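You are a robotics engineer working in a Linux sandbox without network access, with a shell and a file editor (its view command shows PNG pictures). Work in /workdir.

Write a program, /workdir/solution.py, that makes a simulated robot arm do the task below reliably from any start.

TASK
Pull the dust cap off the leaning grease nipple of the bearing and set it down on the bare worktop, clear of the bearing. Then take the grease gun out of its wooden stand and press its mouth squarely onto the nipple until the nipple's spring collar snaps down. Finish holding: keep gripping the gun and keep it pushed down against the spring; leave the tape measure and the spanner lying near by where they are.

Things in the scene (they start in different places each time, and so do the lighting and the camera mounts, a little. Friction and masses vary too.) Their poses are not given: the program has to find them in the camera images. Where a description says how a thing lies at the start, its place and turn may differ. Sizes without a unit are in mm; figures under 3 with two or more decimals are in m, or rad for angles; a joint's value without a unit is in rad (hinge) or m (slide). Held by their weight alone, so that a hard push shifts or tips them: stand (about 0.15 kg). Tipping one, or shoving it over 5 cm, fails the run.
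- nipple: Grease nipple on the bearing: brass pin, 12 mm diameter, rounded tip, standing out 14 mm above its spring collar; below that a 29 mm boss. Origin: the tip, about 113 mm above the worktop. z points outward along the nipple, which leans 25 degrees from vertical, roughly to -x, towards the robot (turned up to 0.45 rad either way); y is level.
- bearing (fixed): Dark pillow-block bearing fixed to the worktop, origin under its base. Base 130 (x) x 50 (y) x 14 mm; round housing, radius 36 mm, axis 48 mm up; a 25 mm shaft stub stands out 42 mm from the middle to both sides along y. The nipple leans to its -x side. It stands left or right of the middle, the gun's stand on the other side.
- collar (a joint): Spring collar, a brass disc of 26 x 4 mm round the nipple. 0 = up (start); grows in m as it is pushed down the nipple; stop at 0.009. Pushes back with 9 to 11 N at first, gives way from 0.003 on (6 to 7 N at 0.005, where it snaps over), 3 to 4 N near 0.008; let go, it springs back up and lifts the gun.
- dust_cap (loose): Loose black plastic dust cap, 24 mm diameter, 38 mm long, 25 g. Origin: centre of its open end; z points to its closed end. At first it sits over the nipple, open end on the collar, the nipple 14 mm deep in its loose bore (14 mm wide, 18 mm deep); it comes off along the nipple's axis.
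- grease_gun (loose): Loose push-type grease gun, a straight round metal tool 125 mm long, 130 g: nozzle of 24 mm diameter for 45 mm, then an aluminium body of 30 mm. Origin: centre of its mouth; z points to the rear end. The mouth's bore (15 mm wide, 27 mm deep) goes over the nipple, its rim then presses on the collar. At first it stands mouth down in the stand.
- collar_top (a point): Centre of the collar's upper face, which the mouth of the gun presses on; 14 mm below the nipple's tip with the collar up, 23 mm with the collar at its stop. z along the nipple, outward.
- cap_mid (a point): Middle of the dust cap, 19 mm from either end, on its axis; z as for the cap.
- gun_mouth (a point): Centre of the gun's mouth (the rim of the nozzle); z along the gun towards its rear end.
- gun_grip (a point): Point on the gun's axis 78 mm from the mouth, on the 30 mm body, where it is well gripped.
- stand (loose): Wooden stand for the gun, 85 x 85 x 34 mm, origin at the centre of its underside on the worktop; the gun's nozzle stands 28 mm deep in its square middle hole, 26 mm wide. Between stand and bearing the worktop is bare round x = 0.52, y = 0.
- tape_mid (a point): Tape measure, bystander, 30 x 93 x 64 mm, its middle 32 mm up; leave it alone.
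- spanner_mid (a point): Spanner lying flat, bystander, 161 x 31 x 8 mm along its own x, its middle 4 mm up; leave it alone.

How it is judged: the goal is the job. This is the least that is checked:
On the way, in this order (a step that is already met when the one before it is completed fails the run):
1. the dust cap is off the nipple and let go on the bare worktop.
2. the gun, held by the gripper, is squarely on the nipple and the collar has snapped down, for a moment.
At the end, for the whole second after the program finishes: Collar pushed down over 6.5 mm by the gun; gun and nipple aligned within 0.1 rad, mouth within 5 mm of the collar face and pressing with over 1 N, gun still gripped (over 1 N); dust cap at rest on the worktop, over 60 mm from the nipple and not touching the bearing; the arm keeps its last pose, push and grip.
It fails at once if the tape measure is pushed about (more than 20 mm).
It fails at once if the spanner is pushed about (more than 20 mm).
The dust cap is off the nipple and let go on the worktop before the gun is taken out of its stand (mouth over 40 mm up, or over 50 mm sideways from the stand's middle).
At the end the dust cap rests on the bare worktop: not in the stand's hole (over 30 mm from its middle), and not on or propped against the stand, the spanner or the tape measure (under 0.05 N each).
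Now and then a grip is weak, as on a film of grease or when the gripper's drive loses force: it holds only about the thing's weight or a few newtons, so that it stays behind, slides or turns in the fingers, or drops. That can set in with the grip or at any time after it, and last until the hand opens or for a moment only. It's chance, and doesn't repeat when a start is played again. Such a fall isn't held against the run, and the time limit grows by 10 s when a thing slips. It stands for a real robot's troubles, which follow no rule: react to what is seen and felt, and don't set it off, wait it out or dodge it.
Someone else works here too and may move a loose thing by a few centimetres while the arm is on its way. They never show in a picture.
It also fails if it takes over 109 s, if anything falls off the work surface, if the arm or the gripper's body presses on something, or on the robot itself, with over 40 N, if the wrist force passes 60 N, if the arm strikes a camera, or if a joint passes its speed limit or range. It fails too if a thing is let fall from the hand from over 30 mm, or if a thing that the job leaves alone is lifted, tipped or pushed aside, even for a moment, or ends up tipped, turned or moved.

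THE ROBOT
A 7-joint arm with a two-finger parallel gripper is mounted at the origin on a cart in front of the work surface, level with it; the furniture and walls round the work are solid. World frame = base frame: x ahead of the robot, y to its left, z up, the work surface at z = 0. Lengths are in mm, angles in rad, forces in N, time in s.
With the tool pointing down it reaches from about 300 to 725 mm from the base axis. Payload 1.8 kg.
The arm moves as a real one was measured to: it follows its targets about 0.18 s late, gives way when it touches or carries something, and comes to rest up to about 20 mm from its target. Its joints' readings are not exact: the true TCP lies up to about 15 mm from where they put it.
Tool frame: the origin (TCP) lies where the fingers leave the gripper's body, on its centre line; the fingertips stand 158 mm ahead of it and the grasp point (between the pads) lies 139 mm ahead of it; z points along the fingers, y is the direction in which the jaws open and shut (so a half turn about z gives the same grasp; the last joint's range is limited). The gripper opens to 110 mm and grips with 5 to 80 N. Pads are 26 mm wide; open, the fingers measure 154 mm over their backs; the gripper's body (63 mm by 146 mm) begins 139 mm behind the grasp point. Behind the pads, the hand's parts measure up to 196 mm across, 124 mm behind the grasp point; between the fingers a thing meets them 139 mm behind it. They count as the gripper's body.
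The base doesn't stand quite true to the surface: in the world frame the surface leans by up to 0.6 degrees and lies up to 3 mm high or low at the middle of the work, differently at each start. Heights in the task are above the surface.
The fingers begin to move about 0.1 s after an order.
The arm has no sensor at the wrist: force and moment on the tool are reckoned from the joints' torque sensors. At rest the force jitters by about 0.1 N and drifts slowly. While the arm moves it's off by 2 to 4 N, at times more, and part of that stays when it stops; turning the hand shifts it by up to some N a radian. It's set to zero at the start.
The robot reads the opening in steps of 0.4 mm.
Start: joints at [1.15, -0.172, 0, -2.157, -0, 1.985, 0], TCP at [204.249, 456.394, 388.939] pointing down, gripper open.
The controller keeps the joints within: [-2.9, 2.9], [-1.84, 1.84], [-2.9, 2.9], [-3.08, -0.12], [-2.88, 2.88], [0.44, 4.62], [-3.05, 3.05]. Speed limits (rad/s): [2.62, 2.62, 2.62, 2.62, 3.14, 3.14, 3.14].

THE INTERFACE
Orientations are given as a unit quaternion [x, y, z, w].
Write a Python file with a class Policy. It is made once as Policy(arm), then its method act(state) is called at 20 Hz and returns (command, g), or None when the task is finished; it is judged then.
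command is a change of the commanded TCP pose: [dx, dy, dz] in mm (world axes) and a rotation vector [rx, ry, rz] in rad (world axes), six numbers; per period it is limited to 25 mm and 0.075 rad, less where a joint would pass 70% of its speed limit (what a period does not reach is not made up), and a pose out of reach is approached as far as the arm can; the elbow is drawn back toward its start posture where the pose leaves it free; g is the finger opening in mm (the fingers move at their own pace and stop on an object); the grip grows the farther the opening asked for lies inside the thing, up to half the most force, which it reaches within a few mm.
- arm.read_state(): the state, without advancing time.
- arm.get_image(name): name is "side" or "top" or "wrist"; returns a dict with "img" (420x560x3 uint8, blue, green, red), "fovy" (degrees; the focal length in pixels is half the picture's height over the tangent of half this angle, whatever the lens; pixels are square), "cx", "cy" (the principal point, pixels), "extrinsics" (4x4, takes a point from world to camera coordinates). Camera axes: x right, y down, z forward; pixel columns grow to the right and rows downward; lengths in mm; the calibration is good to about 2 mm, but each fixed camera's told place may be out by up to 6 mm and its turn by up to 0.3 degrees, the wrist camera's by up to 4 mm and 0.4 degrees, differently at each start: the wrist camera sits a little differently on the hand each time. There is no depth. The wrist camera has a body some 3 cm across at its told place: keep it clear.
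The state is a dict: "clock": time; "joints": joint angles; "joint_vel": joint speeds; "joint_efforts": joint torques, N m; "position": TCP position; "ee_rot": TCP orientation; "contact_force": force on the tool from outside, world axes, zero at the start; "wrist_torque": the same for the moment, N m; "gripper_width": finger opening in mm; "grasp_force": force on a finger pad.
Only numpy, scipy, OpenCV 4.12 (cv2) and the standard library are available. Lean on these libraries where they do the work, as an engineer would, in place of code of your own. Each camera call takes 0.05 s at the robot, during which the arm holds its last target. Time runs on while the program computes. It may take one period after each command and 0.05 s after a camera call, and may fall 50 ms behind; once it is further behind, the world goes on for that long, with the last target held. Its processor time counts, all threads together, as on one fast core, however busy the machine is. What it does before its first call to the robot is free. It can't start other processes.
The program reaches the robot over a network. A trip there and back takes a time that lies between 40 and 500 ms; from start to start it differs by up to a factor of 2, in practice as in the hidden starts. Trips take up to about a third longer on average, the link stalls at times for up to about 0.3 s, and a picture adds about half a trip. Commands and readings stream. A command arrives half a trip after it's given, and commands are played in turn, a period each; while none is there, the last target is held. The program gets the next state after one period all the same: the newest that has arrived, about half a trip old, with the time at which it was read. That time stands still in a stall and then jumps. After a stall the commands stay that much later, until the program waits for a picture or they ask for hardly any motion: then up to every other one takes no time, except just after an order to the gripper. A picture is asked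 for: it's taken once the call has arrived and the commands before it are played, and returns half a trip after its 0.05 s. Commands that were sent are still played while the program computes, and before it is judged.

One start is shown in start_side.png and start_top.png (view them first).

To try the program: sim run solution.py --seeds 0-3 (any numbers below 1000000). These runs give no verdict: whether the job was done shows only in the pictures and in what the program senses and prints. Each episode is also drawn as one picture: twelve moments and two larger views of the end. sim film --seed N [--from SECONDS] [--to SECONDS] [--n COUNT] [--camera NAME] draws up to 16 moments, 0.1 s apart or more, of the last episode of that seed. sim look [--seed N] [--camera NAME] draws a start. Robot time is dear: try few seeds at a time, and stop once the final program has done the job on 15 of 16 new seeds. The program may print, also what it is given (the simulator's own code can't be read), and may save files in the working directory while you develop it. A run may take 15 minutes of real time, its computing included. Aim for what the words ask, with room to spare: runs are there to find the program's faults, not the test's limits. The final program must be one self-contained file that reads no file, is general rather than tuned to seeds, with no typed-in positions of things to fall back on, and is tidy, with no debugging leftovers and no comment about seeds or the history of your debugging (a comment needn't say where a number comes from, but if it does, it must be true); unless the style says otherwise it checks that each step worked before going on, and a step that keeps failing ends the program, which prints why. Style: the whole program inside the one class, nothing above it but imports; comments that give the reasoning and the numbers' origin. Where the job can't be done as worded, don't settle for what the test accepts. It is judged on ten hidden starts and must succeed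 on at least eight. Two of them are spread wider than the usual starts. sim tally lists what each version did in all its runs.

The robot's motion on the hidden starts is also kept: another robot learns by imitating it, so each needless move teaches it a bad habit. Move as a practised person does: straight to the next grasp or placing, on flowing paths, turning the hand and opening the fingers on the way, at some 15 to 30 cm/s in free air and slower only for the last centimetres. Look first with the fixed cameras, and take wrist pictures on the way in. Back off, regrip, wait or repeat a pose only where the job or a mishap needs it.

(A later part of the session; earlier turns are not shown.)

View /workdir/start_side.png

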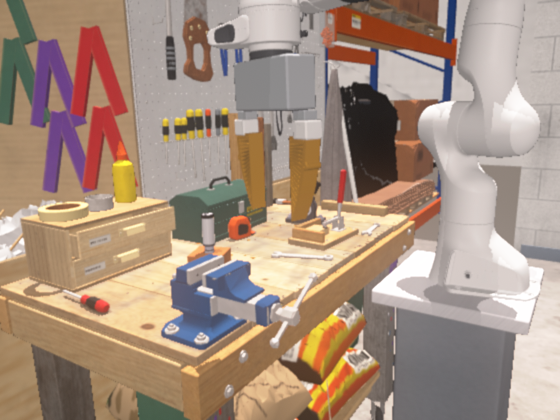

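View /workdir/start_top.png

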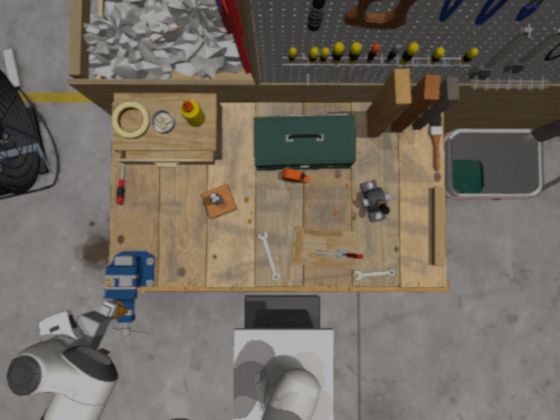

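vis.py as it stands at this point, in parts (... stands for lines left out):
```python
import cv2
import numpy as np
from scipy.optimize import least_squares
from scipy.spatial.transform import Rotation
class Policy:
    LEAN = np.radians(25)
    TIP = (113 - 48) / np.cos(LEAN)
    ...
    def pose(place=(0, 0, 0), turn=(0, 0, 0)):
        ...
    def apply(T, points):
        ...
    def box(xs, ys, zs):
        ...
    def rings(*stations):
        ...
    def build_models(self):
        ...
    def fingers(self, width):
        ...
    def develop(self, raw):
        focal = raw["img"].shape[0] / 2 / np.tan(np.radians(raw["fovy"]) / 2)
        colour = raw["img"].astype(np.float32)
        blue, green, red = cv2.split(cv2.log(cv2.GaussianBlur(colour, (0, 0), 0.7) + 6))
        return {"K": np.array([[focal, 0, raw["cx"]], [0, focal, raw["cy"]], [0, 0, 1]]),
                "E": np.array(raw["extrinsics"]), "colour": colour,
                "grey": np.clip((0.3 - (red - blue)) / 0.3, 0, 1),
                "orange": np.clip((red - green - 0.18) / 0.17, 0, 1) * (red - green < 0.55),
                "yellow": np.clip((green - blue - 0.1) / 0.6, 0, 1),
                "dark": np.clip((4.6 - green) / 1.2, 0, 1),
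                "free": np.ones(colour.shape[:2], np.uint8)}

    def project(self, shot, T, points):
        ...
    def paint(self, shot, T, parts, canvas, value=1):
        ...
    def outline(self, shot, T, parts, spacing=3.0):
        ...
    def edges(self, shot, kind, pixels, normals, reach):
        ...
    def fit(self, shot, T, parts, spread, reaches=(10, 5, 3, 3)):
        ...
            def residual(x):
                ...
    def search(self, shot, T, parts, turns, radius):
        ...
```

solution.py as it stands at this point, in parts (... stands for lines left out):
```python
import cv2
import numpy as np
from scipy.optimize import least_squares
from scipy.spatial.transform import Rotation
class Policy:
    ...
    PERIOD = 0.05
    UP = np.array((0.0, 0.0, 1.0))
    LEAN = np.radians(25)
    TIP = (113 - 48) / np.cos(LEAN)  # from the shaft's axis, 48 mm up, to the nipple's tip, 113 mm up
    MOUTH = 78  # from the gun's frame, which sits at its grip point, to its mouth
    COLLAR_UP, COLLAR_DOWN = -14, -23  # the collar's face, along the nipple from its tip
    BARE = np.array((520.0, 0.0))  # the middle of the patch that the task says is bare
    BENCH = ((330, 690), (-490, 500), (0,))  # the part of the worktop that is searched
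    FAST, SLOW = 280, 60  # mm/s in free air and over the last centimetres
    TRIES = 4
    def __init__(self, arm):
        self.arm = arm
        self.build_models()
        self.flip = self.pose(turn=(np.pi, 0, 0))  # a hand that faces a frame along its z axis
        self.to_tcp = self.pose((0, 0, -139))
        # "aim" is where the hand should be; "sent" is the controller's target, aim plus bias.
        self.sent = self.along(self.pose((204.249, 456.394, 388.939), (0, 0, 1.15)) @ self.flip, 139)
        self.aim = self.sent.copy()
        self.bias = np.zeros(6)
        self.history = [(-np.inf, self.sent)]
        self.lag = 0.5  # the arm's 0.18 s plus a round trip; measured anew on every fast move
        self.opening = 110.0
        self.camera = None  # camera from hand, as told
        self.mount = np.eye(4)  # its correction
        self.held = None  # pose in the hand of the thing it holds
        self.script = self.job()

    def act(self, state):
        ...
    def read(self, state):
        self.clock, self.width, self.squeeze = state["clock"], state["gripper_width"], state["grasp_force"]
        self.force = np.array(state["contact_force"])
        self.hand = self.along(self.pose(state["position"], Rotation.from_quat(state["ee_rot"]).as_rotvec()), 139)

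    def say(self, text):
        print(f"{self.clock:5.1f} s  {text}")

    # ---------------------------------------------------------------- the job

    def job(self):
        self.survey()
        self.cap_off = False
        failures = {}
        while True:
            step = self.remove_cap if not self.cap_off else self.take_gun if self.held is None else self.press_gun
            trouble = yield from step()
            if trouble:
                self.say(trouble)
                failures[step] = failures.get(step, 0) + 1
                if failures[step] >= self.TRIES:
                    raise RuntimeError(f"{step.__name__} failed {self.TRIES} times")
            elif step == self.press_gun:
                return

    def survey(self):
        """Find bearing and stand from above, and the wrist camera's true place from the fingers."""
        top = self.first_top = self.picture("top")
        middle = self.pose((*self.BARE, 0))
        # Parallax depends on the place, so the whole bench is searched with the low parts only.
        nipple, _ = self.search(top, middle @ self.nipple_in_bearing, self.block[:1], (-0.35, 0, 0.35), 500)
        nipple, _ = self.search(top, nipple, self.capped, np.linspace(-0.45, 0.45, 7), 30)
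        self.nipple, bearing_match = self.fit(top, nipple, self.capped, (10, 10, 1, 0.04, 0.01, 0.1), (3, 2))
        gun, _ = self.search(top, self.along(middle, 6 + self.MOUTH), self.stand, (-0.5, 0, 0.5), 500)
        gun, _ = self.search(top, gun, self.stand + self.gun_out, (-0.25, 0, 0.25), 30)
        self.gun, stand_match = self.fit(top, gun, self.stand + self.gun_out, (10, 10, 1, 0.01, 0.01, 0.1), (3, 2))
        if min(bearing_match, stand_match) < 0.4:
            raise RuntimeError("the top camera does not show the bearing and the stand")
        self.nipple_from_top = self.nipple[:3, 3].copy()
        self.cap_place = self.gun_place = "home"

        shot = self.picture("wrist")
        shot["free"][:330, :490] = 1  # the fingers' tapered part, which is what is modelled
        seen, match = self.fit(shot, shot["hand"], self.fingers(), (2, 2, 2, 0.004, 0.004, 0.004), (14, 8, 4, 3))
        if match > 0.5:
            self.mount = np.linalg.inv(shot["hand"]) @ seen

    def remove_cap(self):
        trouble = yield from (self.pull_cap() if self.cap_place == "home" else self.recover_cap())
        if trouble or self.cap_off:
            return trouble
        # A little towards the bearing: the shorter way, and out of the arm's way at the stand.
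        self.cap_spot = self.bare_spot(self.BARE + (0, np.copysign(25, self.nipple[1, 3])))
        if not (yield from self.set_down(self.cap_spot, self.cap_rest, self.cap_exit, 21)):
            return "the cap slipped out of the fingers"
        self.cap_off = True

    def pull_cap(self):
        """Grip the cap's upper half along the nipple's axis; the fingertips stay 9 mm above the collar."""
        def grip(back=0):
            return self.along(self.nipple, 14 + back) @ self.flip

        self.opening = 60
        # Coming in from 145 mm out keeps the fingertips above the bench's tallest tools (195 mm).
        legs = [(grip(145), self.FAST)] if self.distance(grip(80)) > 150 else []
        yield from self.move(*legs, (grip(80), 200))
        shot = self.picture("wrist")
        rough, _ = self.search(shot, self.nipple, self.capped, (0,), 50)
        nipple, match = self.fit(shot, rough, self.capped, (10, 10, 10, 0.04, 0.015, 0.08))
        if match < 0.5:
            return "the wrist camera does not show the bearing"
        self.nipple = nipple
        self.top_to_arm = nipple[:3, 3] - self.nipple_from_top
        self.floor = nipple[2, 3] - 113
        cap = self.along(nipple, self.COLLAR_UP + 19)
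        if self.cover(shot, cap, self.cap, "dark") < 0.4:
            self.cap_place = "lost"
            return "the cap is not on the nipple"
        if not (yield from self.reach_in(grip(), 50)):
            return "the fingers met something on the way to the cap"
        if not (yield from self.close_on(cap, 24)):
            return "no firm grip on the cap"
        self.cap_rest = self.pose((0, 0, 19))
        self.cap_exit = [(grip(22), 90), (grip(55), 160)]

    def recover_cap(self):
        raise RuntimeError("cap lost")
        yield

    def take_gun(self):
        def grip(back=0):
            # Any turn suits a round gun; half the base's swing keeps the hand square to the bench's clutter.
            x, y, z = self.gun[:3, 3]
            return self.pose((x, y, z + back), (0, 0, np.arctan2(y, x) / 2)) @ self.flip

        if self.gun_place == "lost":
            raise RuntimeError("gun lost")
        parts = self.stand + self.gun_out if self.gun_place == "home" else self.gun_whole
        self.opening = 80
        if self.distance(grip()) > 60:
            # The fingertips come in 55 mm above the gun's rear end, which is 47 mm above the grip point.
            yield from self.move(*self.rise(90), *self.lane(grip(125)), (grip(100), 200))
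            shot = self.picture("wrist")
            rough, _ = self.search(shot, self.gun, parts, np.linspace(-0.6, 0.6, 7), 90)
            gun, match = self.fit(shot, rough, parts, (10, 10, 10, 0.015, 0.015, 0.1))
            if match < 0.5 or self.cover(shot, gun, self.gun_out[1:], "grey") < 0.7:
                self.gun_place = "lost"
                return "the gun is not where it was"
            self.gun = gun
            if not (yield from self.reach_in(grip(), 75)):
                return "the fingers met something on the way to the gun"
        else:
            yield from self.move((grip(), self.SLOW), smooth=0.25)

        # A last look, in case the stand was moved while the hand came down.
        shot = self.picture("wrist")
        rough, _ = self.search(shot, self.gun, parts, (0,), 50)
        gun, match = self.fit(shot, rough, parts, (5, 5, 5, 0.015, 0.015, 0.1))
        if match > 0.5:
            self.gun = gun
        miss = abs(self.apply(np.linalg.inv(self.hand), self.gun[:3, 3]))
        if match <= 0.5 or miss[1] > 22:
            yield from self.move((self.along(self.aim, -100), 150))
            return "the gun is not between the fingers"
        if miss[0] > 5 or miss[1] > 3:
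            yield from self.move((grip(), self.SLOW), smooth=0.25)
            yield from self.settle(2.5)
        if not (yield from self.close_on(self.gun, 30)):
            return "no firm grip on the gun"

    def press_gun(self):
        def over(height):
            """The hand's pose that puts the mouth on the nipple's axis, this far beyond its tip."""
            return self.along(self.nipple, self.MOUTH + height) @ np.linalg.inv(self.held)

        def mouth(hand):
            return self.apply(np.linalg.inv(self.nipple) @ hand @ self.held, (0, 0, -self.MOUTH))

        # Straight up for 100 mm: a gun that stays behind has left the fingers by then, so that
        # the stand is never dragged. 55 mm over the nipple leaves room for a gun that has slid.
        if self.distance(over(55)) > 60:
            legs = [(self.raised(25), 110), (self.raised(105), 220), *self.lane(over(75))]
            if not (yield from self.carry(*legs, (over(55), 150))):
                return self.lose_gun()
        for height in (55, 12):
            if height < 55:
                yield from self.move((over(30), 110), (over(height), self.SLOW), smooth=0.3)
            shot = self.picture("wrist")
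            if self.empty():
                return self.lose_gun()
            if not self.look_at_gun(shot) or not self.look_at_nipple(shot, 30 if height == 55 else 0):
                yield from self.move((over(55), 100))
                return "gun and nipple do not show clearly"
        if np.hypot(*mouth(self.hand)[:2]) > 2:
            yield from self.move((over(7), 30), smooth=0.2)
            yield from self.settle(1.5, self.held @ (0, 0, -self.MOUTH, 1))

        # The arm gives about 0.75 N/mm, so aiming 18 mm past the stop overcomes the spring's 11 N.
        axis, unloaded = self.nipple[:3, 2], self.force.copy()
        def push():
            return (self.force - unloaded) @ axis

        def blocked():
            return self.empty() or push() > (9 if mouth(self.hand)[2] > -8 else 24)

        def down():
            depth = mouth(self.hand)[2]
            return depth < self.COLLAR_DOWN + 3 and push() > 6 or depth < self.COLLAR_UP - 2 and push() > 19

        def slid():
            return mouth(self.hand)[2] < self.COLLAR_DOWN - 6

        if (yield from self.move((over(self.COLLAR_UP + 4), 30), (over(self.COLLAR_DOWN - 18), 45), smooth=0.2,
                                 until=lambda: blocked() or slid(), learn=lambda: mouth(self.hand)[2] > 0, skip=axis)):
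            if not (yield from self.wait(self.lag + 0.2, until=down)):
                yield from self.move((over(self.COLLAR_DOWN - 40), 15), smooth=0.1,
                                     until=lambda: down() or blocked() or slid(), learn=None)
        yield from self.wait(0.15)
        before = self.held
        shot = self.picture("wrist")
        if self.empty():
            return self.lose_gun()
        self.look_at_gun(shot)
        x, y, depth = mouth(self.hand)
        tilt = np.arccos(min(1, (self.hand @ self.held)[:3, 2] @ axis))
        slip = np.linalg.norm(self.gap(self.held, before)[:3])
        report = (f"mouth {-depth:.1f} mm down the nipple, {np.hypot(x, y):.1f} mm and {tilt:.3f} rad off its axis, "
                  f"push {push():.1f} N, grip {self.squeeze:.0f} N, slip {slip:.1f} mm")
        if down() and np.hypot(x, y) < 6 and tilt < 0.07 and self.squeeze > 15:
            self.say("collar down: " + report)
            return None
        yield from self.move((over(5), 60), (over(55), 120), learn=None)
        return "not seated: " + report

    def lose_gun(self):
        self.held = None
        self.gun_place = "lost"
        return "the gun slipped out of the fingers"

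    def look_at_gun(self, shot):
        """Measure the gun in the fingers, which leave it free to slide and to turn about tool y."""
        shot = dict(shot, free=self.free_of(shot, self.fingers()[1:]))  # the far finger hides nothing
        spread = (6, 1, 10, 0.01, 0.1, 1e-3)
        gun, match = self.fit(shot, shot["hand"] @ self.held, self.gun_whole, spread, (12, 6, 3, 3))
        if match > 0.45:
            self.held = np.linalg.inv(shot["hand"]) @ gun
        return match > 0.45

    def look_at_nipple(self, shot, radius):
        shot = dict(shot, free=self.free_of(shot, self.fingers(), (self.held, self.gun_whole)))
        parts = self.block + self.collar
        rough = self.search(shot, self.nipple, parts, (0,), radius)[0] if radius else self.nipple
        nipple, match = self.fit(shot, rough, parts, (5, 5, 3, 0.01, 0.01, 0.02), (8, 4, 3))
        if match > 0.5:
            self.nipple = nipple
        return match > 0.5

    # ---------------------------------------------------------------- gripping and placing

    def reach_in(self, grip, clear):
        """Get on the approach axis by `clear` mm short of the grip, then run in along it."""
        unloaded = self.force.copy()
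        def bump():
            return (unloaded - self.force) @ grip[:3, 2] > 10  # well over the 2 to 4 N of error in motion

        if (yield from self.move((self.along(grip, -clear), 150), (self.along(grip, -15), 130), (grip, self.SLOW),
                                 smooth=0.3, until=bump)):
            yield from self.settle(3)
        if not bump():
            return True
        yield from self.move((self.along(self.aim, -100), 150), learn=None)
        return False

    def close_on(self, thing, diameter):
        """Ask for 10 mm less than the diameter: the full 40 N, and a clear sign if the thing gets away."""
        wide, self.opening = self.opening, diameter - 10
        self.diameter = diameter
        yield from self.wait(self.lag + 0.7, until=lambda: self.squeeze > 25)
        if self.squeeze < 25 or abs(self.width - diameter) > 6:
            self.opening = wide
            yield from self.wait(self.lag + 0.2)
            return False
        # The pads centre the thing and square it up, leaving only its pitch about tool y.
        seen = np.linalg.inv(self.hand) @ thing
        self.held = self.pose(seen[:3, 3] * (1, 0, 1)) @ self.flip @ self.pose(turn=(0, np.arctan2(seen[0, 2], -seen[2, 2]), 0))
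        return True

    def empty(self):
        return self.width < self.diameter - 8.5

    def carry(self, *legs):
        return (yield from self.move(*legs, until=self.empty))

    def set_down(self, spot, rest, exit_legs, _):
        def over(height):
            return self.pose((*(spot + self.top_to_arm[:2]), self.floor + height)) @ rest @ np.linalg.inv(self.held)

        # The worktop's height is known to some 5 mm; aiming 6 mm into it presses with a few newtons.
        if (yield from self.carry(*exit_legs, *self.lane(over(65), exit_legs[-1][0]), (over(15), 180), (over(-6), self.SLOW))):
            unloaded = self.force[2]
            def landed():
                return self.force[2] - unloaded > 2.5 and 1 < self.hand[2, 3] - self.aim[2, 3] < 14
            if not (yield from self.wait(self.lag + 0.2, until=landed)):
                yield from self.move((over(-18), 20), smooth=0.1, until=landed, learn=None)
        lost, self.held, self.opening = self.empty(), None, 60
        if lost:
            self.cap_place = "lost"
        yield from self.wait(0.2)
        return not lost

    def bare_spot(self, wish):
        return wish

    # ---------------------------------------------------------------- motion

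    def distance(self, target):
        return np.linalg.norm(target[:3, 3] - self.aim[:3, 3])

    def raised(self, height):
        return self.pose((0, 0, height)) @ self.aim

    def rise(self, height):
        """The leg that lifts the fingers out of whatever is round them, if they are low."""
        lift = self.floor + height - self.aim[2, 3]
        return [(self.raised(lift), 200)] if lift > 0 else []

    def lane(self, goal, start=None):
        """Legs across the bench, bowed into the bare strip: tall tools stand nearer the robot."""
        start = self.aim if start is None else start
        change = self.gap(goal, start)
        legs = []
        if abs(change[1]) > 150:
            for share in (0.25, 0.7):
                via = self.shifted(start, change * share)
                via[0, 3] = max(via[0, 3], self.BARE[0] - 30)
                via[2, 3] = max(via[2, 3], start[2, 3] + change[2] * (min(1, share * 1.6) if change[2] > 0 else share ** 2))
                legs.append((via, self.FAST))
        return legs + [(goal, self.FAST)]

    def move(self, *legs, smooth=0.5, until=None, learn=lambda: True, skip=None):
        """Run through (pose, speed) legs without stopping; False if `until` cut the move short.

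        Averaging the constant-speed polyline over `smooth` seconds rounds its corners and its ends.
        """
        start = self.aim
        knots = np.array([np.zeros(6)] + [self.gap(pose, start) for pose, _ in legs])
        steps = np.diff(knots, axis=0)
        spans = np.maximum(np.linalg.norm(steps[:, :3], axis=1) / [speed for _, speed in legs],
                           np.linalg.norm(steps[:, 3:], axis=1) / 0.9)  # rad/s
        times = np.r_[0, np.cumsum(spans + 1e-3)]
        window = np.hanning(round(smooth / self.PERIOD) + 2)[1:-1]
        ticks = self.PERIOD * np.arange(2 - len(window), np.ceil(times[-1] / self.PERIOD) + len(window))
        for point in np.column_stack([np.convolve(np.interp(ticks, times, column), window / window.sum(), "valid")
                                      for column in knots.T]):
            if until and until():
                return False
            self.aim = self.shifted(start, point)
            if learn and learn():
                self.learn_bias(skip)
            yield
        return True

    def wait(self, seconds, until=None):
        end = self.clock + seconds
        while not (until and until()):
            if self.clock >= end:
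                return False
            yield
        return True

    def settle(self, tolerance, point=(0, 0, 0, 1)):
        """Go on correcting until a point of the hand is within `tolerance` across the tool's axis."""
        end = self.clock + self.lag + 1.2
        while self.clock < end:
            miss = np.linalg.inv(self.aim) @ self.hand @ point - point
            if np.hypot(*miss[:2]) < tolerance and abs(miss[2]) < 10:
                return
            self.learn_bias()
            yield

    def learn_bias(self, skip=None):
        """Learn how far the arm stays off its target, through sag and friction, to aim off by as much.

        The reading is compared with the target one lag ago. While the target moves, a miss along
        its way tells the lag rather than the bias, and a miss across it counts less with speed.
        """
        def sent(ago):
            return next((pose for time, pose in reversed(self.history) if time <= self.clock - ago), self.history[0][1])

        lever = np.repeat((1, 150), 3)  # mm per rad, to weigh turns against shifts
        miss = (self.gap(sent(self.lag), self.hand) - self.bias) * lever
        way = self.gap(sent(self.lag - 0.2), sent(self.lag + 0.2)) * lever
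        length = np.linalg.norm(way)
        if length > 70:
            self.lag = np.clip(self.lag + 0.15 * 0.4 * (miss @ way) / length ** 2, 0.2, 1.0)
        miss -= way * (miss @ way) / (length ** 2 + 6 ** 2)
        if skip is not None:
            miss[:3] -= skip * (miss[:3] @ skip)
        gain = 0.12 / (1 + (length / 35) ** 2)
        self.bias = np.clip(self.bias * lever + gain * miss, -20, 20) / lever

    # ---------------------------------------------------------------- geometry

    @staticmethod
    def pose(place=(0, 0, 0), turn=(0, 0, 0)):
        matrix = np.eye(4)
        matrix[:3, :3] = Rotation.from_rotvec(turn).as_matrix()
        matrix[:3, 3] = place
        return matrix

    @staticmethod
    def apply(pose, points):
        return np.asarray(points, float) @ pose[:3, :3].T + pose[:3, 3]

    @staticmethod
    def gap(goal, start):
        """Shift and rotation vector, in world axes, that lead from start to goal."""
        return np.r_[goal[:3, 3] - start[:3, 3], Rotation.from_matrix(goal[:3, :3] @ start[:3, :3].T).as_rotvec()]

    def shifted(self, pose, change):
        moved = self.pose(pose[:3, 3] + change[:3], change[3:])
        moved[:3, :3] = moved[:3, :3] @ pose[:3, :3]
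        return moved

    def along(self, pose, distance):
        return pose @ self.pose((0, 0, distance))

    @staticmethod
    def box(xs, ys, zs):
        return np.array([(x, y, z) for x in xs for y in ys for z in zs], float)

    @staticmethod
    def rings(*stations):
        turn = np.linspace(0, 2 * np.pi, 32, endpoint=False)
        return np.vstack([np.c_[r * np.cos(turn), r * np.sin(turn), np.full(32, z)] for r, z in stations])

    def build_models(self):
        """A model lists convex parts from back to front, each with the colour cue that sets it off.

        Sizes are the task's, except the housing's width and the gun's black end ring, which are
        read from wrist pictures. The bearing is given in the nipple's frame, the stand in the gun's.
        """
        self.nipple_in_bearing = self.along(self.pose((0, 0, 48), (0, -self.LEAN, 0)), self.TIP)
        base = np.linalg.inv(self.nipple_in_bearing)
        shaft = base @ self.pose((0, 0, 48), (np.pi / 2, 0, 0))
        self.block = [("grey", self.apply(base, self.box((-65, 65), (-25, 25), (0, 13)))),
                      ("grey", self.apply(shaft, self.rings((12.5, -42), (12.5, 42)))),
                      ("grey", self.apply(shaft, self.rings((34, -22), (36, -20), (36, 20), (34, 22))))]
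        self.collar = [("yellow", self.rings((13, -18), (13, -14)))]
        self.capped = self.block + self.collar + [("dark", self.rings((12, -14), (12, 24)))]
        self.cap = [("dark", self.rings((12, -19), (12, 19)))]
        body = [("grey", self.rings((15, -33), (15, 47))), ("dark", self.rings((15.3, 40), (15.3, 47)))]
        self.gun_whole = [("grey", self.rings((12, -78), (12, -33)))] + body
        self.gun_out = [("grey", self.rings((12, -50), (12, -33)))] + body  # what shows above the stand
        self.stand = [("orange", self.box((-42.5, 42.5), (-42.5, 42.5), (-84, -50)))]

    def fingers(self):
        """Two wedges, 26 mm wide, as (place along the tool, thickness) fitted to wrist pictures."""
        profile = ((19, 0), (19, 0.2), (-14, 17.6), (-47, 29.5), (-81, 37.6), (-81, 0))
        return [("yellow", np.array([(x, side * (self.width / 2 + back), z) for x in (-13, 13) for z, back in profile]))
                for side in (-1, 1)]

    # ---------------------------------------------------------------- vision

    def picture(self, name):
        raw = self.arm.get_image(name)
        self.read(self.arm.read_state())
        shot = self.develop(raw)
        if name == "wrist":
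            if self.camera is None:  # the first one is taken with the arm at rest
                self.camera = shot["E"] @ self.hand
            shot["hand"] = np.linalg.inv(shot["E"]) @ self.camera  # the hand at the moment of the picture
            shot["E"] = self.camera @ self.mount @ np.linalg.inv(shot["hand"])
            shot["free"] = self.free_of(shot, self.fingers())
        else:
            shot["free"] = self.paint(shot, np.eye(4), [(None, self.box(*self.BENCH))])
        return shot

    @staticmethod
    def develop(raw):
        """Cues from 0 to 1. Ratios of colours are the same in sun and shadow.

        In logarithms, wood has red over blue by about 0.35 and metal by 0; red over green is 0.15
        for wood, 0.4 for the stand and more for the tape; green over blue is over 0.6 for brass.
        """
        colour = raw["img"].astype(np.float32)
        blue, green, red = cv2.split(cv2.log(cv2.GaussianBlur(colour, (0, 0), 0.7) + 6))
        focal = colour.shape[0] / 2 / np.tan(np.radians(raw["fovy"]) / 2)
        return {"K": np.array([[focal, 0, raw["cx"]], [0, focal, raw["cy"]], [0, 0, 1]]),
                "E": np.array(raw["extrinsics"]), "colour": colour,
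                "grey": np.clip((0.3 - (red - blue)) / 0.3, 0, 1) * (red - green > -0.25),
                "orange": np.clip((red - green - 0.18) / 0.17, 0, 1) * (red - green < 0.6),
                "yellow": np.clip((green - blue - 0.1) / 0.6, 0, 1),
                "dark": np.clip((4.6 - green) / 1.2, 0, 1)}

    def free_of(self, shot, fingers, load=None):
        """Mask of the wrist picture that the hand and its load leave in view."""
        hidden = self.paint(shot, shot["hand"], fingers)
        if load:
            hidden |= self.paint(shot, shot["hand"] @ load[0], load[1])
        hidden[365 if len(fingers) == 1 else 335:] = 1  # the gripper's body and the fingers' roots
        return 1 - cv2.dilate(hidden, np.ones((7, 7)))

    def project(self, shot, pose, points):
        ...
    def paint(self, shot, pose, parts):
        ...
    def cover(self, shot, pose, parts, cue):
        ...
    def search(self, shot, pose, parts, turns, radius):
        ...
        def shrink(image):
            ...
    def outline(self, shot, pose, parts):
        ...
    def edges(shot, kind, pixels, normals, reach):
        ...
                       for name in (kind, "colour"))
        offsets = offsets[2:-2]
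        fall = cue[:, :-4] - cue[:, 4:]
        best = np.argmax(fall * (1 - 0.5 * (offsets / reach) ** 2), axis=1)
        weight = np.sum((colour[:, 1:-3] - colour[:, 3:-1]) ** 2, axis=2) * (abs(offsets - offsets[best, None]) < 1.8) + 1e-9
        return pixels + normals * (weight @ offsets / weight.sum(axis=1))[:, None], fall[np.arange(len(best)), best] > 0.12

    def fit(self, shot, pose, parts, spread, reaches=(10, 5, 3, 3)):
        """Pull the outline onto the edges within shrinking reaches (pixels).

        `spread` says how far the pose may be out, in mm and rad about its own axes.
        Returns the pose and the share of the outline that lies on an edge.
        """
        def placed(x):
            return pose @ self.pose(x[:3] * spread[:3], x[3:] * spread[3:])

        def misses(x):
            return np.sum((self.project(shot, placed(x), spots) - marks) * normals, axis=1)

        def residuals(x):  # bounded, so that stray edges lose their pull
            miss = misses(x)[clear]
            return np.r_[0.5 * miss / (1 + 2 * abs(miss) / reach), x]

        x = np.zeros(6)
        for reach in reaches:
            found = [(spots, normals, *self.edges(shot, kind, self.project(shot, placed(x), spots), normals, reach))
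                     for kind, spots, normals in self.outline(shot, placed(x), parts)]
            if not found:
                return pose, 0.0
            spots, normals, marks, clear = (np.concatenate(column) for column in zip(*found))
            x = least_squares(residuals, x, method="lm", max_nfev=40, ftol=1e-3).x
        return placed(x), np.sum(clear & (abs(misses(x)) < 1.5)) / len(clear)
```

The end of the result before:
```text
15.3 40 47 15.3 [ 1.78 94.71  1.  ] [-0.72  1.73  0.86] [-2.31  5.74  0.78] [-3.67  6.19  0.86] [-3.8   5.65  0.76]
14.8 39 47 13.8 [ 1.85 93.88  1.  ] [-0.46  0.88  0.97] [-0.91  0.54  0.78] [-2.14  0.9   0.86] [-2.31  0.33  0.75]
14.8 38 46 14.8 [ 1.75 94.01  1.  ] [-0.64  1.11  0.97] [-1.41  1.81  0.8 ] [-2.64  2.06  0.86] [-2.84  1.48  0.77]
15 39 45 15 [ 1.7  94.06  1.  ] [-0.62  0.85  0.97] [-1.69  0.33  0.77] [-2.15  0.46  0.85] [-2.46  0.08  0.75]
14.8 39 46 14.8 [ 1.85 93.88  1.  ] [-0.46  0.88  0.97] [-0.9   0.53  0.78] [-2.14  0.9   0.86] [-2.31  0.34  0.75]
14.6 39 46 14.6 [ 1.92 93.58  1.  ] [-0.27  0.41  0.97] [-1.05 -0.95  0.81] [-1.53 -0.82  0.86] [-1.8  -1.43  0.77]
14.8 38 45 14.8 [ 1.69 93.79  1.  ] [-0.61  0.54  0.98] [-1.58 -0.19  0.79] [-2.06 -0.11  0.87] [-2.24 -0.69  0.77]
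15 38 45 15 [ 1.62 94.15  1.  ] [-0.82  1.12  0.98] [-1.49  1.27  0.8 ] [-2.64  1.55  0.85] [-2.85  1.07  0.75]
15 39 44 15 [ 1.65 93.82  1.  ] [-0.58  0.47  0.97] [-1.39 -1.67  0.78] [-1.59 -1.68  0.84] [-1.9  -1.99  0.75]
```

```bash
cd /workdir; python3 - <<'E'
s=open('solution.py').read()
a=s.index("    # ---------------------------------------------------------------- the job")
b=s.index("    def move(self, *legs")
new='''    # ---------------------------------------------------------------- the job

    def job(self):
        """Do whichever step is due. A step returns None, or says what went wrong and is tried afresh."""
        self.survey()
        failures = {}
        while True:
            if self.cap_state != "set down":
                step = self.pull_cap if self.cap_state == "on nipple" else self.recover_cap
            else:
                step = {"in stand": self.take_gun, "standing": self.take_gun, "held": self.press_gun,
                        "badly held": self.regrip_gun, "lost": self.find_gun, "lying": self.pick_up_gun}[self.gun_state]
            trouble = yield from step()
            if trouble:
                self.say(trouble)
                failures[step] = failures.get(step, 0) + 1
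                if failures[step] >= self.TRIES:
                    raise RuntimeError(f"{step.__name__} failed {self.TRIES} times")
            elif step == self.press_gun:
                return

    def survey(self):
        """Find bearing and stand from above, and the wrist camera's true place from the fingers."""
        top = self.first_top = self.picture("top")
        # Parallax depends on the place, so the whole bench is searched with the low parts only.
        nipple, _ = self.search(top, self.pose((*self.BARE, 0)) @ self.nipple_in_bearing, self.block[:1], (-0.35, 0, 0.35), 500)
        nipple, _ = self.search(top, nipple, self.capped, np.linspace(-0.45, 0.45, 7), 30)
        self.nipple, bearing_match = self.fit(top, nipple, self.capped, (10, 10, 1, 0.04, 0.01, 0.1), (3, 2))
        self.gun, stand_match = self.find_stand(top)
        if min(bearing_match, stand_match) < 0.4:
            raise RuntimeError("the top camera does not show the bearing and the stand")
        self.nipple_from_top = self.nipple[:3, 3].copy()
        self.cap_state, self.gun_state = "on nipple", "in stand"

        shot = self.picture("wrist")
        shot["free"][:330, :490] = 1  # the fingers' tapered part, which is what is modelled
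        seen, match = self.fit(shot, shot["hand"], self.fingers(), (2, 2, 2, 0.004, 0.004, 0.004), (14, 8, 4, 3))
        if match > 0.5:
            self.mount = np.linalg.inv(shot["hand"]) @ seen

    def find_stand(self, top):
        """Pose of a gun in the stand, which takes the nozzle down to 6 mm above the worktop."""
        gun, _ = self.search(top, self.pose((*self.BARE, 6 + self.MOUTH)), self.stand, (-0.5, 0, 0.5), 500)
        gun, _ = self.search(top, gun, self.stand + self.gun_out, (-0.25, 0, 0.25), 30)
        return self.fit(top, gun, self.stand + self.gun_out, (10, 10, 1, 0.01, 0.01, 0.1), (3, 2))

    def pull_cap(self):
        def grip(back=0):
            """On the cap's upper half, along its axis; the fingertips stay 9 mm above the collar."""
            return self.along(self.nipple, 14 + back) @ self.flip

        self.opening = 60
        # Coming in from 145 mm out keeps the fingertips above the bench's tallest tools (195 mm).
        legs = [(grip(145), self.FAST)] if self.distance(grip(80)) > 200 else []
        yield from self.move(*legs, (grip(80), 200))
        shot = self.look()
        rough, _ = self.search(shot, self.nipple, self.capped, (0,), 50)
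        nipple, match = self.fit(shot, rough, self.capped, (10, 10, 10, 0.04, 0.015, 0.08))
        if match < 0.45:
            return "the wrist camera does not show the bearing"
        self.nipple = nipple
        self.top_to_arm = nipple[:3, 3] - self.nipple_from_top
        self.floor = nipple[2, 3] - 113
        if self.cover(shot, nipple, self.collar, "yellow") > 0.6:
            self.cap_state = "lost"
            return "the cap is not on the nipple"
        if not (yield from self.reach_in(grip(), 50)):
            return "the fingers met something on the way to the cap"
        if not (yield from self.close_on(self.along(nipple, self.COLLAR_UP + 19), 24)):
            return "no firm grip on the cap"
        # 55 mm along the axis: the cap is free after 14, and fingers that slip are off it after 29.
        return (yield from self.place_cap(self.pose((0, 0, 19)), (grip(20), 90), (grip(55), 160)))

    def place_cap(self, rest, *way_out):
        # A little towards the bearing: the shorter way, and in view while the arm is at the stand.
        self.cap_spot = self.bare_spot(np.copysign(25, self.nipple[1, 3]))
        if (yield from self.set_down(self.cap_spot, rest, *way_out)):
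            self.cap_state = "set down"
            return None
        left_behind = self.cap_state == "on nipple" and np.linalg.norm(self.hand[:3, 3] - self.nipple[:3, 3]) < 90
        self.cap_state = "on nipple" if left_behind else "lost"
        return "the cap slipped out of the fingers"

    def take_gun(self):
        def grip(back=0):
            # Any turn suits a round gun; half the base's swing keeps the fingers off the nearer tools.
            x, y, z = self.gun[:3, 3]
            return self.pose((x, y, z + back), (0, 0, np.arctan2(y, x) / 2)) @ self.flip

        parts = self.stand + self.gun_out if self.gun_state == "in stand" else self.gun_whole
        self.opening = 80
        if self.distance(grip()) > 60:
            # The fingertips come in 55 mm above the gun's rear end, which is 47 mm above the grip point.
            yield from self.move(*self.lane(self.rise(90), grip(125)), (grip(100), 200))
            shot = self.look()
            rough, _ = self.search(shot, self.gun, parts, np.linspace(-0.6, 0.6, 7), 90)
            gun, match = self.fit(shot, rough, parts, (10, 10, 10, 0.015, 0.015, 0.1))
            if match < 0.5 or self.cover(shot, gun, self.gun_out[1:], "grey") < 0.7:
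                self.gun_state = "lost"
                return "the gun is not where it was"
            self.gun = gun
            if not (yield from self.reach_in(grip(), 75, settle=False)):
                return "the fingers met something on the way to the gun"
        else:
            yield from self.move((grip(), self.SLOW), smooth=0.25)

        # A last look, in case the stand was moved while the hand came down.
        shot = self.look()
        rough, _ = self.search(shot, self.gun, parts, (0,), 50)
        gun, match = self.fit(shot, rough, parts, (5, 5, 5, 0.015, 0.015, 0.1))
        if match > 0.5:
            self.gun = gun
        miss = abs(self.apply(np.linalg.inv(self.hand), self.gun[:3, 3]))
        if match <= 0.5 or miss[1] > 22:
            yield from self.move((self.raised(100), 150))
            return "the gun is not between the fingers"
        if miss[0] > 5 or miss[1] > 3.5:
            yield from self.move((grip(), self.SLOW), smooth=0.25)
            yield from self.settle(4, 3)

        # The fingers need half a second to close: time to see that the cap is where it should be.
        if not self.cap_seen:
            self.opening = 20
            yield
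            self.cap_seen = self.cap_is_clear(self.picture("top"), 70)
            if not self.cap_seen:
                self.opening, self.cap_state = 80, "lost"
                yield from self.wait(0.3)
                return "the cap is not where it was set down"
            self.opening = 80
        if not (yield from self.close_on(self.gun, 30)):
            return "no firm grip on the gun"
        self.gun_source, self.gun_state = self.gun_state, "held"

    def press_gun(self):
        def over(height):
            """The hand's pose that puts the mouth on the nipple's axis, this far beyond its tip."""
            return self.along(self.nipple, self.MOUTH + height) @ np.linalg.inv(self.held)

        def mouth():
            return self.apply(np.linalg.inv(self.nipple) @ self.hand @ self.held, (0, 0, -self.MOUTH))

        # Straight up for 105 mm: a gun that stays behind has left the fingers by then, so that
        # the stand is never dragged. 55 mm over the nipple leaves room for a gun that has slid.
        if self.distance(over(55)) > 60:
            lift = [(self.raised(25), 110), (self.raised(105), 220)]
            if not (yield from self.move(*self.lane(lift, over(75)), (over(55), 150), until=self.empty, learn=None)):
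                return self.lose_gun()
        for height in (55, 12):
            if height < 55:
                yield from self.move((over(30), 110), (over(height), self.SLOW), smooth=0.3)
            shot = self.look()
            if self.empty():
                return self.lose_gun()
            if not self.look_at_gun(shot) or self.squeeze < 15:
                self.gun_state = "badly held"
                return "the gun has shifted in the fingers, or the grip is weak"
            if not self.look_at_nipple(shot, rough=height == 55):
                yield from self.move((over(55), 100))
                return "the nipple does not show clearly"
        # The rounded tip guides a mouth that is up to about 4 mm off; the last 12 mm take out as much again.
        if np.hypot(*mouth()[:2]) > 4:
            yield from self.move((over(7), 30), smooth=0.2)
            yield from self.settle(2, 2, self.apply(self.held, (0, 0, -self.MOUTH)))

        axis, unloaded, before = self.nipple[:3, 2], self.force, self.held

        def push():
            return (self.force - unloaded) @ axis

        def down():
            """Near the stop and on the spring, or over the nipple with more force than the spring has."""
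            return mouth()[2] < self.COLLAR_DOWN + 3 and push() > 6 or mouth()[2] < self.COLLAR_UP - 2 and push() > 19

        def amiss():
            """Caught on the tip, pushing too hard, or past the stop because the gun slides in the fingers."""
            return push() > (9 if mouth()[2] > -8 else 28) or mouth()[2] < self.COLLAR_DOWN - 8 or self.empty()

        # The arm gives about 0.75 N/mm, so aiming 18 mm past the stop overcomes the spring's 11 N.
        if (yield from self.move((over(self.COLLAR_UP + 4), 30), (over(self.COLLAR_DOWN - 18), 45), smooth=0.2,
                                 until=amiss, learn=lambda: mouth()[2] > 0, skip=axis)):
            if not (yield from self.wait(self.lag + 0.2, until=lambda: down() or amiss())):
                yield from self.move((over(self.COLLAR_DOWN - 40), 15), smooth=0.1, until=lambda: down() or amiss(), learn=None)
        shot = self.picture("wrist")
        if self.empty():
            return self.lose_gun()
        in_place = self.look_at_gun(shot)
        slip = np.linalg.norm(self.gap(self.held, before)[:3])
        x, y, depth = mouth()
        tilt = np.arccos(min(1, (self.hand @ self.held)[:3, 2] @ axis))
        report = (f"mouth {-depth:.1f} mm down the nipple, {np.hypot(x, y):.1f} mm and {tilt:.3f} rad off its axis, "
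                  f"push {push():.1f} N, grip {self.squeeze:.0f} N, slip {slip:.1f} mm")
        if down() and np.hypot(x, y) < 6 and tilt < 0.07 and self.squeeze > 15:
            self.say("collar down: " + report)
            return None
        if slip > 5 or self.squeeze < 15 or not in_place:
            self.gun_state = "badly held"
        yield from self.move((over(5), self.SLOW), (over(55), 120), learn=None)
        return "not seated: " + report

    def look_at_gun(self, shot):
        """Measure the gun in the fingers; False if it has slid or turned too far to be pressed with."""
        shot = dict(shot, free=self.free_of(shot, self.fingers()[1:]))  # the far finger hides nothing
        spread = (6, 1, 10, 0.01, 0.1, 1e-3)  # the pads leave it free to slide, and to turn about tool y
        gun, match = self.fit(shot, shot["hand"] @ self.held, self.gun_whole, spread, (12, 6, 3, 3))
        if match < 0.6:
            trials = [shot["hand"] @ self.gripped @ self.pose(turn=(0, pitch, 0)) @ self.pose((0, 0, slide))
                      for pitch in np.linspace(-0.8, 0.8, 11) for slide in range(-54, 40, 12)]
            trials.sort(key=lambda trial: -self.contrast(shot, trial, self.gun_whole, 7))
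            gun, match = max([(gun, match)] + [self.fit(shot, trial, self.gun_whole, spread, (12, 6, 3, 3)) for trial in trials[:3]],
                             key=lambda found: found[1])
        if match < 0.45:
            return False
        self.held = np.linalg.inv(shot["hand"]) @ gun
        moved = np.linalg.inv(self.gripped) @ self.held
        return abs(moved[0, 2]) < 0.15 and abs(moved[0, 3]) < 8 and -30 < moved[2, 3] < 15

    def look_at_nipple(self, shot, rough):
        shot = dict(shot, free=self.free_of(shot, self.fingers(), self.gun_whole))
        parts = self.block + self.collar
        guess = self.search(shot, self.nipple, parts, (0,), 30)[0] if rough else self.nipple
        nipple, match = self.fit(shot, guess, parts, (5, 5, 5, 0.01, 0.01, 0.02), (8, 4, 3))
        if match > 0.5:
            self.nipple = nipple
        return match > 0.5

    # ---------------------------------------------------------------- mishaps

    def look_over_bench(self):
        """Swing the arm out of the top camera's view, to the nearer side, and take its picture."""
        self.opening = 60
        aside = self.pose((250, np.copysign(340, self.aim[1, 3]), 280), (0, 0, np.copysign(0.4, self.aim[1, 3]))) @ self.flip
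        yield from self.move(*self.rise(250), (aside, self.FAST))
        yield from self.wait(0.2)
        return self.picture("top")

    def news(self, top, cue):
        """The picture with only that much of a cue as the first picture did not have."""
        return dict(top, **{cue: np.clip(top[cue] * top["grey"] - cv2.dilate(self.first_top[cue] * self.first_top["grey"], np.ones((3, 3))), 0, 1)})

    def cap_is_clear(self, top, radius):
        """Look for the cap from above. True if it is at its spot, or as clear of everything in the bare strip."""
        cap, score = self.search(self.news(top, "dark"), self.pose((*self.cap_spot, 15)), self.cap, (0,), radius)
        self.loose_cap = cap if score > 0.15 else None
        if self.loose_cap is None:
            return False
        place = cap[:2, 3]
        clear = np.linalg.norm(place - self.cap_spot) < 25 or -25 < place[0] - self.BARE[0] < 80 and self.clearance([place])[0] > 30
        if clear:
            self.cap_spot = place
        return clear

    def recover_cap(self):
        top = yield from self.look_over_bench()
        self.cap_seen = self.cap_is_clear(top, 600)
        if self.cap_seen:
            self.cap_state = "set down"
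            return None
        if self.loose_cap is None:
            self.cap_state = "on nipple"
            return "the cap is nowhere on the bench"
        shot, place = yield from self.look_down_on(self.loose_cap)
        cap, match = max((self.spot(shot, self.pose((*place, self.floor + height), (0, pitch, 0)), self.cap, turns)
                          for height, pitch, turns in ((19, 0, (0,)), (12, np.pi / 2, np.arange(8) * np.pi / 8))),
                         key=lambda found: found[1])
        if match < 0.5:
            return "the wrist camera does not show the cap"
        upright = abs(cap[2, 2]) > 0.7
        # Standing, it is gripped 9 mm above its middle, as on the nipple. Lying, the tips stay 2 mm off the worktop.
        heading = 0 if upright else (np.arctan2(cap[1, 2], cap[0, 2]) + np.pi / 2) % np.pi - np.pi / 2
        grip = self.pose(cap[:3, 3] + 9 * self.UP, (0, 0, heading)) @ self.flip
        self.opening = 50
        if not (yield from self.reach_in(grip, 50)):
            return "the fingers met something on the way to the cap"
        if not (yield from self.close_on(cap, 24)):
            return "no firm grip on the cap"
        rest = self.pose((0, 0, 19)) if upright else self.pose((0, 0, 12), (0, np.copysign(np.pi / 2, self.held[0, 2]), 0))
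        return (yield from self.place_cap(rest, (self.raised(130), 200)))

    def look_down_on(self, thing):
        place = thing[:2, 3] + self.top_to_arm[:2]
        above = self.pose((*place, self.floor + 170)) @ self.flip
        yield from self.move((self.pose((0, 0, 80)) @ above, self.FAST), (above, 200))
        return self.look(), place

    def spot(self, shot, pose, parts, turns):
        """Find a loose thing in a wrist picture. It may lie on something, or be propped up a little."""
        rough, _ = self.search(shot, pose, parts, turns, 45)
        return self.fit(shot, rough, parts, (8, 8, 8, 0.12, 0.12, 1e-3))

    def lose_gun(self):
        left_behind = self.gun_source != "lying" and np.linalg.norm(self.hand[:2, 3] - self.gun[:2, 3]) < 30
        self.gun_state = self.gun_source if left_behind else "lost"
        return "the gun slipped out of the fingers"

    def regrip_gun(self):
        """A weak grip only ends when the hand opens, and the leaning nipple would drop the gun: stand it on the worktop."""
        spot = self.bare_spot(np.copysign(110, self.nipple[1, 3]), avoid=self.cap_spot)
        flat = abs(self.held[0, 2]) > 0.6  # held too far across to be stood up
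        rest = self.pose((0, 0, 15), (0, np.copysign(np.pi / 2, self.held[0, 2]), 0)) if flat else self.pose((0, 0, self.MOUTH))
        self.gun_source = "lying"
        if not (yield from self.set_down(spot, rest, (self.raised(10), 150), height=140)):
            return self.lose_gun()
        self.gun = self.pose((*(spot + self.top_to_arm[:2]), self.floor)) @ rest
        self.gun_state = "lost" if flat else "standing"

    def find_gun(self):
        top = yield from self.look_over_bench()
        gun, match = self.find_stand(top)
        if match > 0.5 and self.cover(top, gun, self.gun_out[2:], "grey") > 0.5:
            self.gun, self.gun_state = gun, "in stand"
            return None
        top = self.news(top, "grey")
        top["grey"][self.paint(top, self.pose((*self.cap_spot, 19)), self.cap) > 0] = 0.5
        found = []
        for state, height, pitch, turns, least in (("lying", 15, np.pi / 2, np.arange(12) * np.pi / 12, 0.4),
                                                   ("standing", self.MOUTH, 0, (0,), 0.3)):
            gun, _ = self.search(top, self.pose((*self.BARE, height), (0, pitch, 0)), self.gun_whole, turns, 600)
            gun, score = self.search(top, gun, self.gun_whole, (-0.1, 0, 0.1), 30)
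            if score > least:
                self.gun, self.gun_state = gun, state
                return None
        return "the gun is nowhere on the bench"

    def pick_up_gun(self):
        raise RuntimeError("lying gun")
        yield

    def clearance(self, places):
        """Distance from each place to whatever was not bare wood in the first picture."""
        top = self.first_top
        stand = cv2.morphologyEx(np.uint8(top["orange"] > 0.5), cv2.MORPH_OPEN, np.ones((5, 5)))  # stains are smaller
        others = cv2.morphologyEx(np.uint8((top["grey"] > 0.6) | top["painted"]), cv2.MORPH_OPEN, np.ones((2, 2)))
        pixels = cv2.distanceTransform(1 - (stand | others), cv2.DIST_L2, 5)
        u, v = np.round(self.project(top, np.eye(4), np.c_[places, np.zeros(len(places))])).astype(int).T
        return pixels[v, u] * self.apply(top["E"], (*self.BARE, 0))[2] / top["K"][0, 0]

    def bare_spot(self, y, avoid=None):
        """The place in the bare strip nearest to y that has 60 mm of room, or as much as there is."""
        places = self.BARE + np.mgrid[-10:16:5, -150:151:5].reshape(2, -1).T
        room = self.clearance(places)
        if avoid is not None:
            room = np.minimum(room, np.linalg.norm(places - avoid, axis=1) - 12)
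        return places[np.argmin(np.linalg.norm(places - self.BARE - (0, y), axis=1) + 6 * np.maximum(60 - room, 0))]

    # ---------------------------------------------------------------- gripping and placing

    def reach_in(self, grip, clear, settle=True):
        """Get on the approach axis by `clear` mm short of the grip, then run in along it."""
        unloaded = self.force

        def bump():
            return (unloaded - self.force) @ grip[:3, 2] > 10  # well over the 2 to 4 N of error in motion

        arrived = yield from self.move((self.along(grip, -clear), 150), (self.along(grip, -15), 130), (grip, self.SLOW),
                                       smooth=0.3, until=bump)
        if arrived and settle:
            yield from self.settle(4.5, 3)
        if arrived and not bump():
            return True
        yield from self.move((self.along(grip, -100), 150), learn=None)
        return False

    def close_on(self, thing, diameter):
        """Ask for 10 mm less than the diameter: the full 40 N, and a clear sign if the thing gets away."""
        wide, self.opening = self.opening, diameter - 10
        yield from self.wait(self.lag + 0.7, until=lambda: self.squeeze > 25)
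        if self.squeeze < 25 or abs(self.width - diameter) > 6:
            self.opening = wide
            yield from self.wait(self.lag + 0.2)
            return False
        # The pads centre the thing and square it up, leaving only its pitch about tool y.
        seen = np.linalg.inv(self.hand) @ thing
        pitch = np.arctan2(seen[0, 2], -seen[2, 2])
        self.held = self.gripped = self.pose(seen[:3, 3] * (1, 0, 1)) @ self.flip @ self.pose(turn=(0, pitch, 0))
        return True

    def empty(self):
        return self.width < self.opening + 1.5

    def set_down(self, spot, rest, *way_out, height=65):
        """Carry what is held to a spot, as the top camera sees it, and let go on touching the worktop."""
        def over(gap):
            return self.pose((*(spot + self.top_to_arm[:2]), self.floor + gap)) @ rest @ np.linalg.inv(self.held)

        def stopped():
            heights.append(self.hand[2, 3])
            return len(heights) > 3 and 0 <= abs(heights[-4] - heights[-1]) < 1 and heights[-1] - self.aim[2, 3] < 35

        # The worktop's height is known to some 5 mm. Aiming 10 mm into it presses with a few newtons,
        # and a hand that stops well short of its aim has landed.
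        legs, heights = [*self.lane(list(way_out), over(height)), (over(15), 180), (over(-10), self.SLOW)], []
        for _ in range(3):
            if not (yield from self.move(*legs, until=self.empty, learn=None)):
                break
            yield from self.wait(self.lag - 0.1)
            yield from self.wait(0.5, until=stopped)
            if self.hand[2, 3] - self.aim[2, 3] > 4:
                break
            legs = [(self.raised(-10), self.SLOW)]
        landed, self.opening = not self.empty(), 60
        yield from self.wait(0.15)
        return landed

    # ---------------------------------------------------------------- motion

    def distance(self, target):
        return np.linalg.norm(target[:3, 3] - self.aim[:3, 3])

    def raised(self, height):
        return self.pose((0, 0, height)) @ self.aim

    def rise(self, height):
        """The leg, if one is needed, that draws the hand back along the fingers to a height."""
        lift = self.floor + height - self.aim[2, 3]
        return [(self.along(self.aim, lift / self.aim[2, 2]), 200)] if lift > 0 else []

    def lane(self, legs, goal):
        """Go on from `legs` to the goal, high early and low late, bowed into the bare strip past the tall tools."""
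        start = legs[-1][0] if legs else self.aim
        change = self.gap(goal, start)
        for share in (0.25, 0.7) if abs(change[1]) > 150 else ():
            via = self.shifted(start, change * share)
            via[0, 3] = max(via[0, 3], self.BARE[0] - 30)
            via[2, 3] = start[2, 3] + change[2] * (1 - (1 - share) ** 2 if change[2] > 0 else share ** 2)
            legs = legs + [(via, self.FAST)]
        return legs + [(goal, self.FAST)]

    def look(self):
        """A wrist picture. The arm comes to rest for it, which also shows how far it is off its target."""
        shot = self.picture("wrist")
        self.bias += 0.8 * (self.gap(self.sent, self.hand) - self.bias)
        return shot

'''
s=s[:a]+new+s[b:]
s=s.replace('''    def settle(self, tolerance, point=(0, 0, 0, 1)):
        """Go on correcting until a point of the hand is within `tolerance` across the tool's axis."""
        end = self.clock + self.lag + 1.2
        while self.clock < end:
            miss = np.linalg.inv(self.aim) @ self.hand @ point - point
            if np.hypot(*miss[:2]) < tolerance and abs(miss[2]) < 10:
''','''    def settle(self, x, y, point=(0, 0, 0)):
        """Go on correcting until a point of the hand is within x and y of its aim, in the hand's axes."""
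        end = self.clock + self.lag + 1.2
        while self.clock < end:
            if np.all(abs(self.apply(np.linalg.inv(self.aim) @ self.hand, point) - point) < (x, y, 12)):
''')
s=s.replace("        self.held = None  # pose in the hand of the thing it holds\n","        self.held = self.gripped = None  # pose in the hand of what it holds: now, and when it was gripped\n        self.cap_seen = False\n")
s=s.replace('''body = [("grey", self.rings((15, -33), (15, 47))), ("dark", self.rings((15.3, 40), (15.3, 47)))]''','''body = [("grey", self.rings((14.8, -33), (14.8, 44))), ("dark", self.rings((14.8, 39), (14.8, 46)))]''')
s=s.replace("self.rings((12, -78), (12, -33))","self.rings((11.8, -78), (11.8, -33))").replace("self.rings((13, -18), (13, -14))","self.rings((12.8, -18), (12.8, -14))")
s=s.replace('''                "dark": np.clip((4.6 - green) / 1.2, 0, 1)}''','''                "dark": np.clip((4.6 - green) / 1.2, 0, 1),
                "painted": abs(red - green - 0.2) > 0.4}''')
s=s.replace("self.paint(shot, shot[\"hand\"] @ load[0], load[1])","self.paint(shot, shot[\"hand\"] @ self.held, load)")
s=s.replace('''    def fit(self, shot, pose''','''    def contrast(self, shot, pose, parts, reach):
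        """Share of the outline that has an edge within reach: a quick way to rank guesses."""
        clear = [self.edges(shot, kind, self.project(shot, pose, spots), normals, reach)[1]
                 for kind, spots, normals in self.outline(shot, pose, parts)]
        return np.concatenate(clear).mean() if clear else 0

    def fit(self, shot, pose''')
open('solution.py','w').write(s)
E
cat solution.py harness.py > dev.py; sim run dev.py --seeds 2-9
```

```text
seed 2: ran (31.65 s, 0.31 s of it while the program computed)
  peaks (forces smoothed over 0.04 s; joint_speed as a share of its limit): {'wrist_N': 22.51, 'joint_speed': 0.36}
  printed:
    /workdir/d/r_1799218465335.pkl
     24.6 s  not seated: mouth 18.6 mm down the nipple, 2.7 mm and 0.009 rad off its axis, push 18.8 N, grip 40 N, slip 0.5 mm
     30.2 s  collar down: mouth 19.2 mm down the nipple, 2.8 mm and 0.007 rad off its axis, push 20.7 N, grip 40 N, slip 0.3 mm
seed 3: stopped at 24.45 s: the force at the wrist passed 60 N (24.45 s, 0.27 s of it while the program computed)
  peaks (forces smoothed over 0.04 s; joint_speed as a share of its limit): {'wrist_N': 60.83, 'joint_speed': 0.48}
  printed:
     12.7 s  the cap is not where it was set down
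    /workdir/d/r_1799218452027.pkl
seed 4: ran (42.56 s, 0.45 s of it while the program computed)
  peaks (forces smoothed over 0.04 s; joint_speed as a share of its limit): {'wrist_N': 10.42, 'joint_speed': 0.57}
  printed:
     14.4 s  the cap is not where it was set down
     20.3 s  the wrist camera does not show the cap
    /workdir/d/r_1799218449580.pkl
     26.2 s  the wrist camera does not show the cap
     33.0 s  the wrist camera does not show the cap
     41.1 s  the wrist camera does not show the cap
     41.1 s  giving up: recover_cap failed 4 times
seed 5: ran (34.71 s, 0.33 s of it while the program computed)
  peaks (forces smoothed over 0.04 s; joint_speed as a share of its limit): {'wrist_N': 9.03, 'joint_speed': 0.42}
  printed:
     16.6 s  the cap is not where it was set down
     21.5 s  the wrist camera does not show the cap
    /workdir/d/r_1799218473750.pkl
     25.5 s  the wrist camera does not show the cap
     29.4 s  the wrist camera does not show the cap
     33.2 s  the wrist camera does not show the cap
     33.2 s  giving up: recover_cap failed 4 times
seed 6: ran (41.03 s, 0.39 s of it while the program computed)
  peaks (forces smoothed over 0.04 s; joint_speed as a share of its limit): {'wrist_N': 6.47, 'joint_speed': 0.4}
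  printed:
     13.7 s  the cap is not where it was set down
     19.9 s  the wrist camera does not show the cap
    /workdir/d/r_1799218502802.pkl
     26.6 s  the wrist camera does not show the cap
     33.1 s  the wrist camera does not show the cap
     39.6 s  the wrist camera does not show the cap
     39.6 s  giving up: recover_cap failed 4 times
seed 7: ran (25.91 s, 0.08 s of it while the program computed)
  peaks (forces smoothed over 0.04 s; joint_speed as a share of its limit): {'wrist_N': 25.24, 'joint_speed': 0.46}
  printed:
    /workdir/d/r_1799218538568.pkl
     24.5 s  collar down: mouth 18.6 mm down the nipple, 3.6 mm and 0.005 rad off its axis, push 22.2 N, grip 40 N, slip 0.5 mm
seed 8: ran (30.04 s, 0.22 s of it while the program computed)
  peaks (forces smoothed over 0.04 s; joint_speed as a share of its limit): {'wrist_N': 26.84, 'joint_speed': 0.32}
  printed:
     14.7 s  the cap is not where it was set down
    /workdir/d/r_1799218546610.pkl
     28.6 s  collar down: mouth 18.6 mm down the nipple, 2.4 mm and 0.013 rad off its axis, push 26.8 N, grip 40 N, slip 0.7 mm
seed 9: ran (30.14 s, 0.13 s of it while the program computed)
  peaks (forces smoothed over 0.04 s; joint_speed as a share of its limit): {'wrist_N': 21.19, 'joint_speed': 0.31}
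  printed:
     13.3 s  the gun is not where it was
    /workdir/d/r_1799218550079.pkl
     28.7 s  collar down: mouth 17.8 mm down the nipple, 2.8 mm and 0.009 rad off its axis, push 19.5 N, grip 40 N, slip 0.8 mm
seed 2 drawn, picture: /workdir/pics/film_13_2.png
seed 3 drawn, picture: /workdir/pics/film_13_3.png
seed 4 drawn, picture: /workdir/pics/film_13_4.png
seed 5 drawn, picture: /workdir/pics/film_13_5.png
seed 6 drawn, picture: /workdir/pics/film_13_6.png
seed 7 drawn, picture: /workdir/pics/film_13_7.png
seed 8 drawn, picture: /workdir/pics/film_13_8.png
seed 9 drawn, picture: /workdir/pics/film_13_9.png
8 run
```

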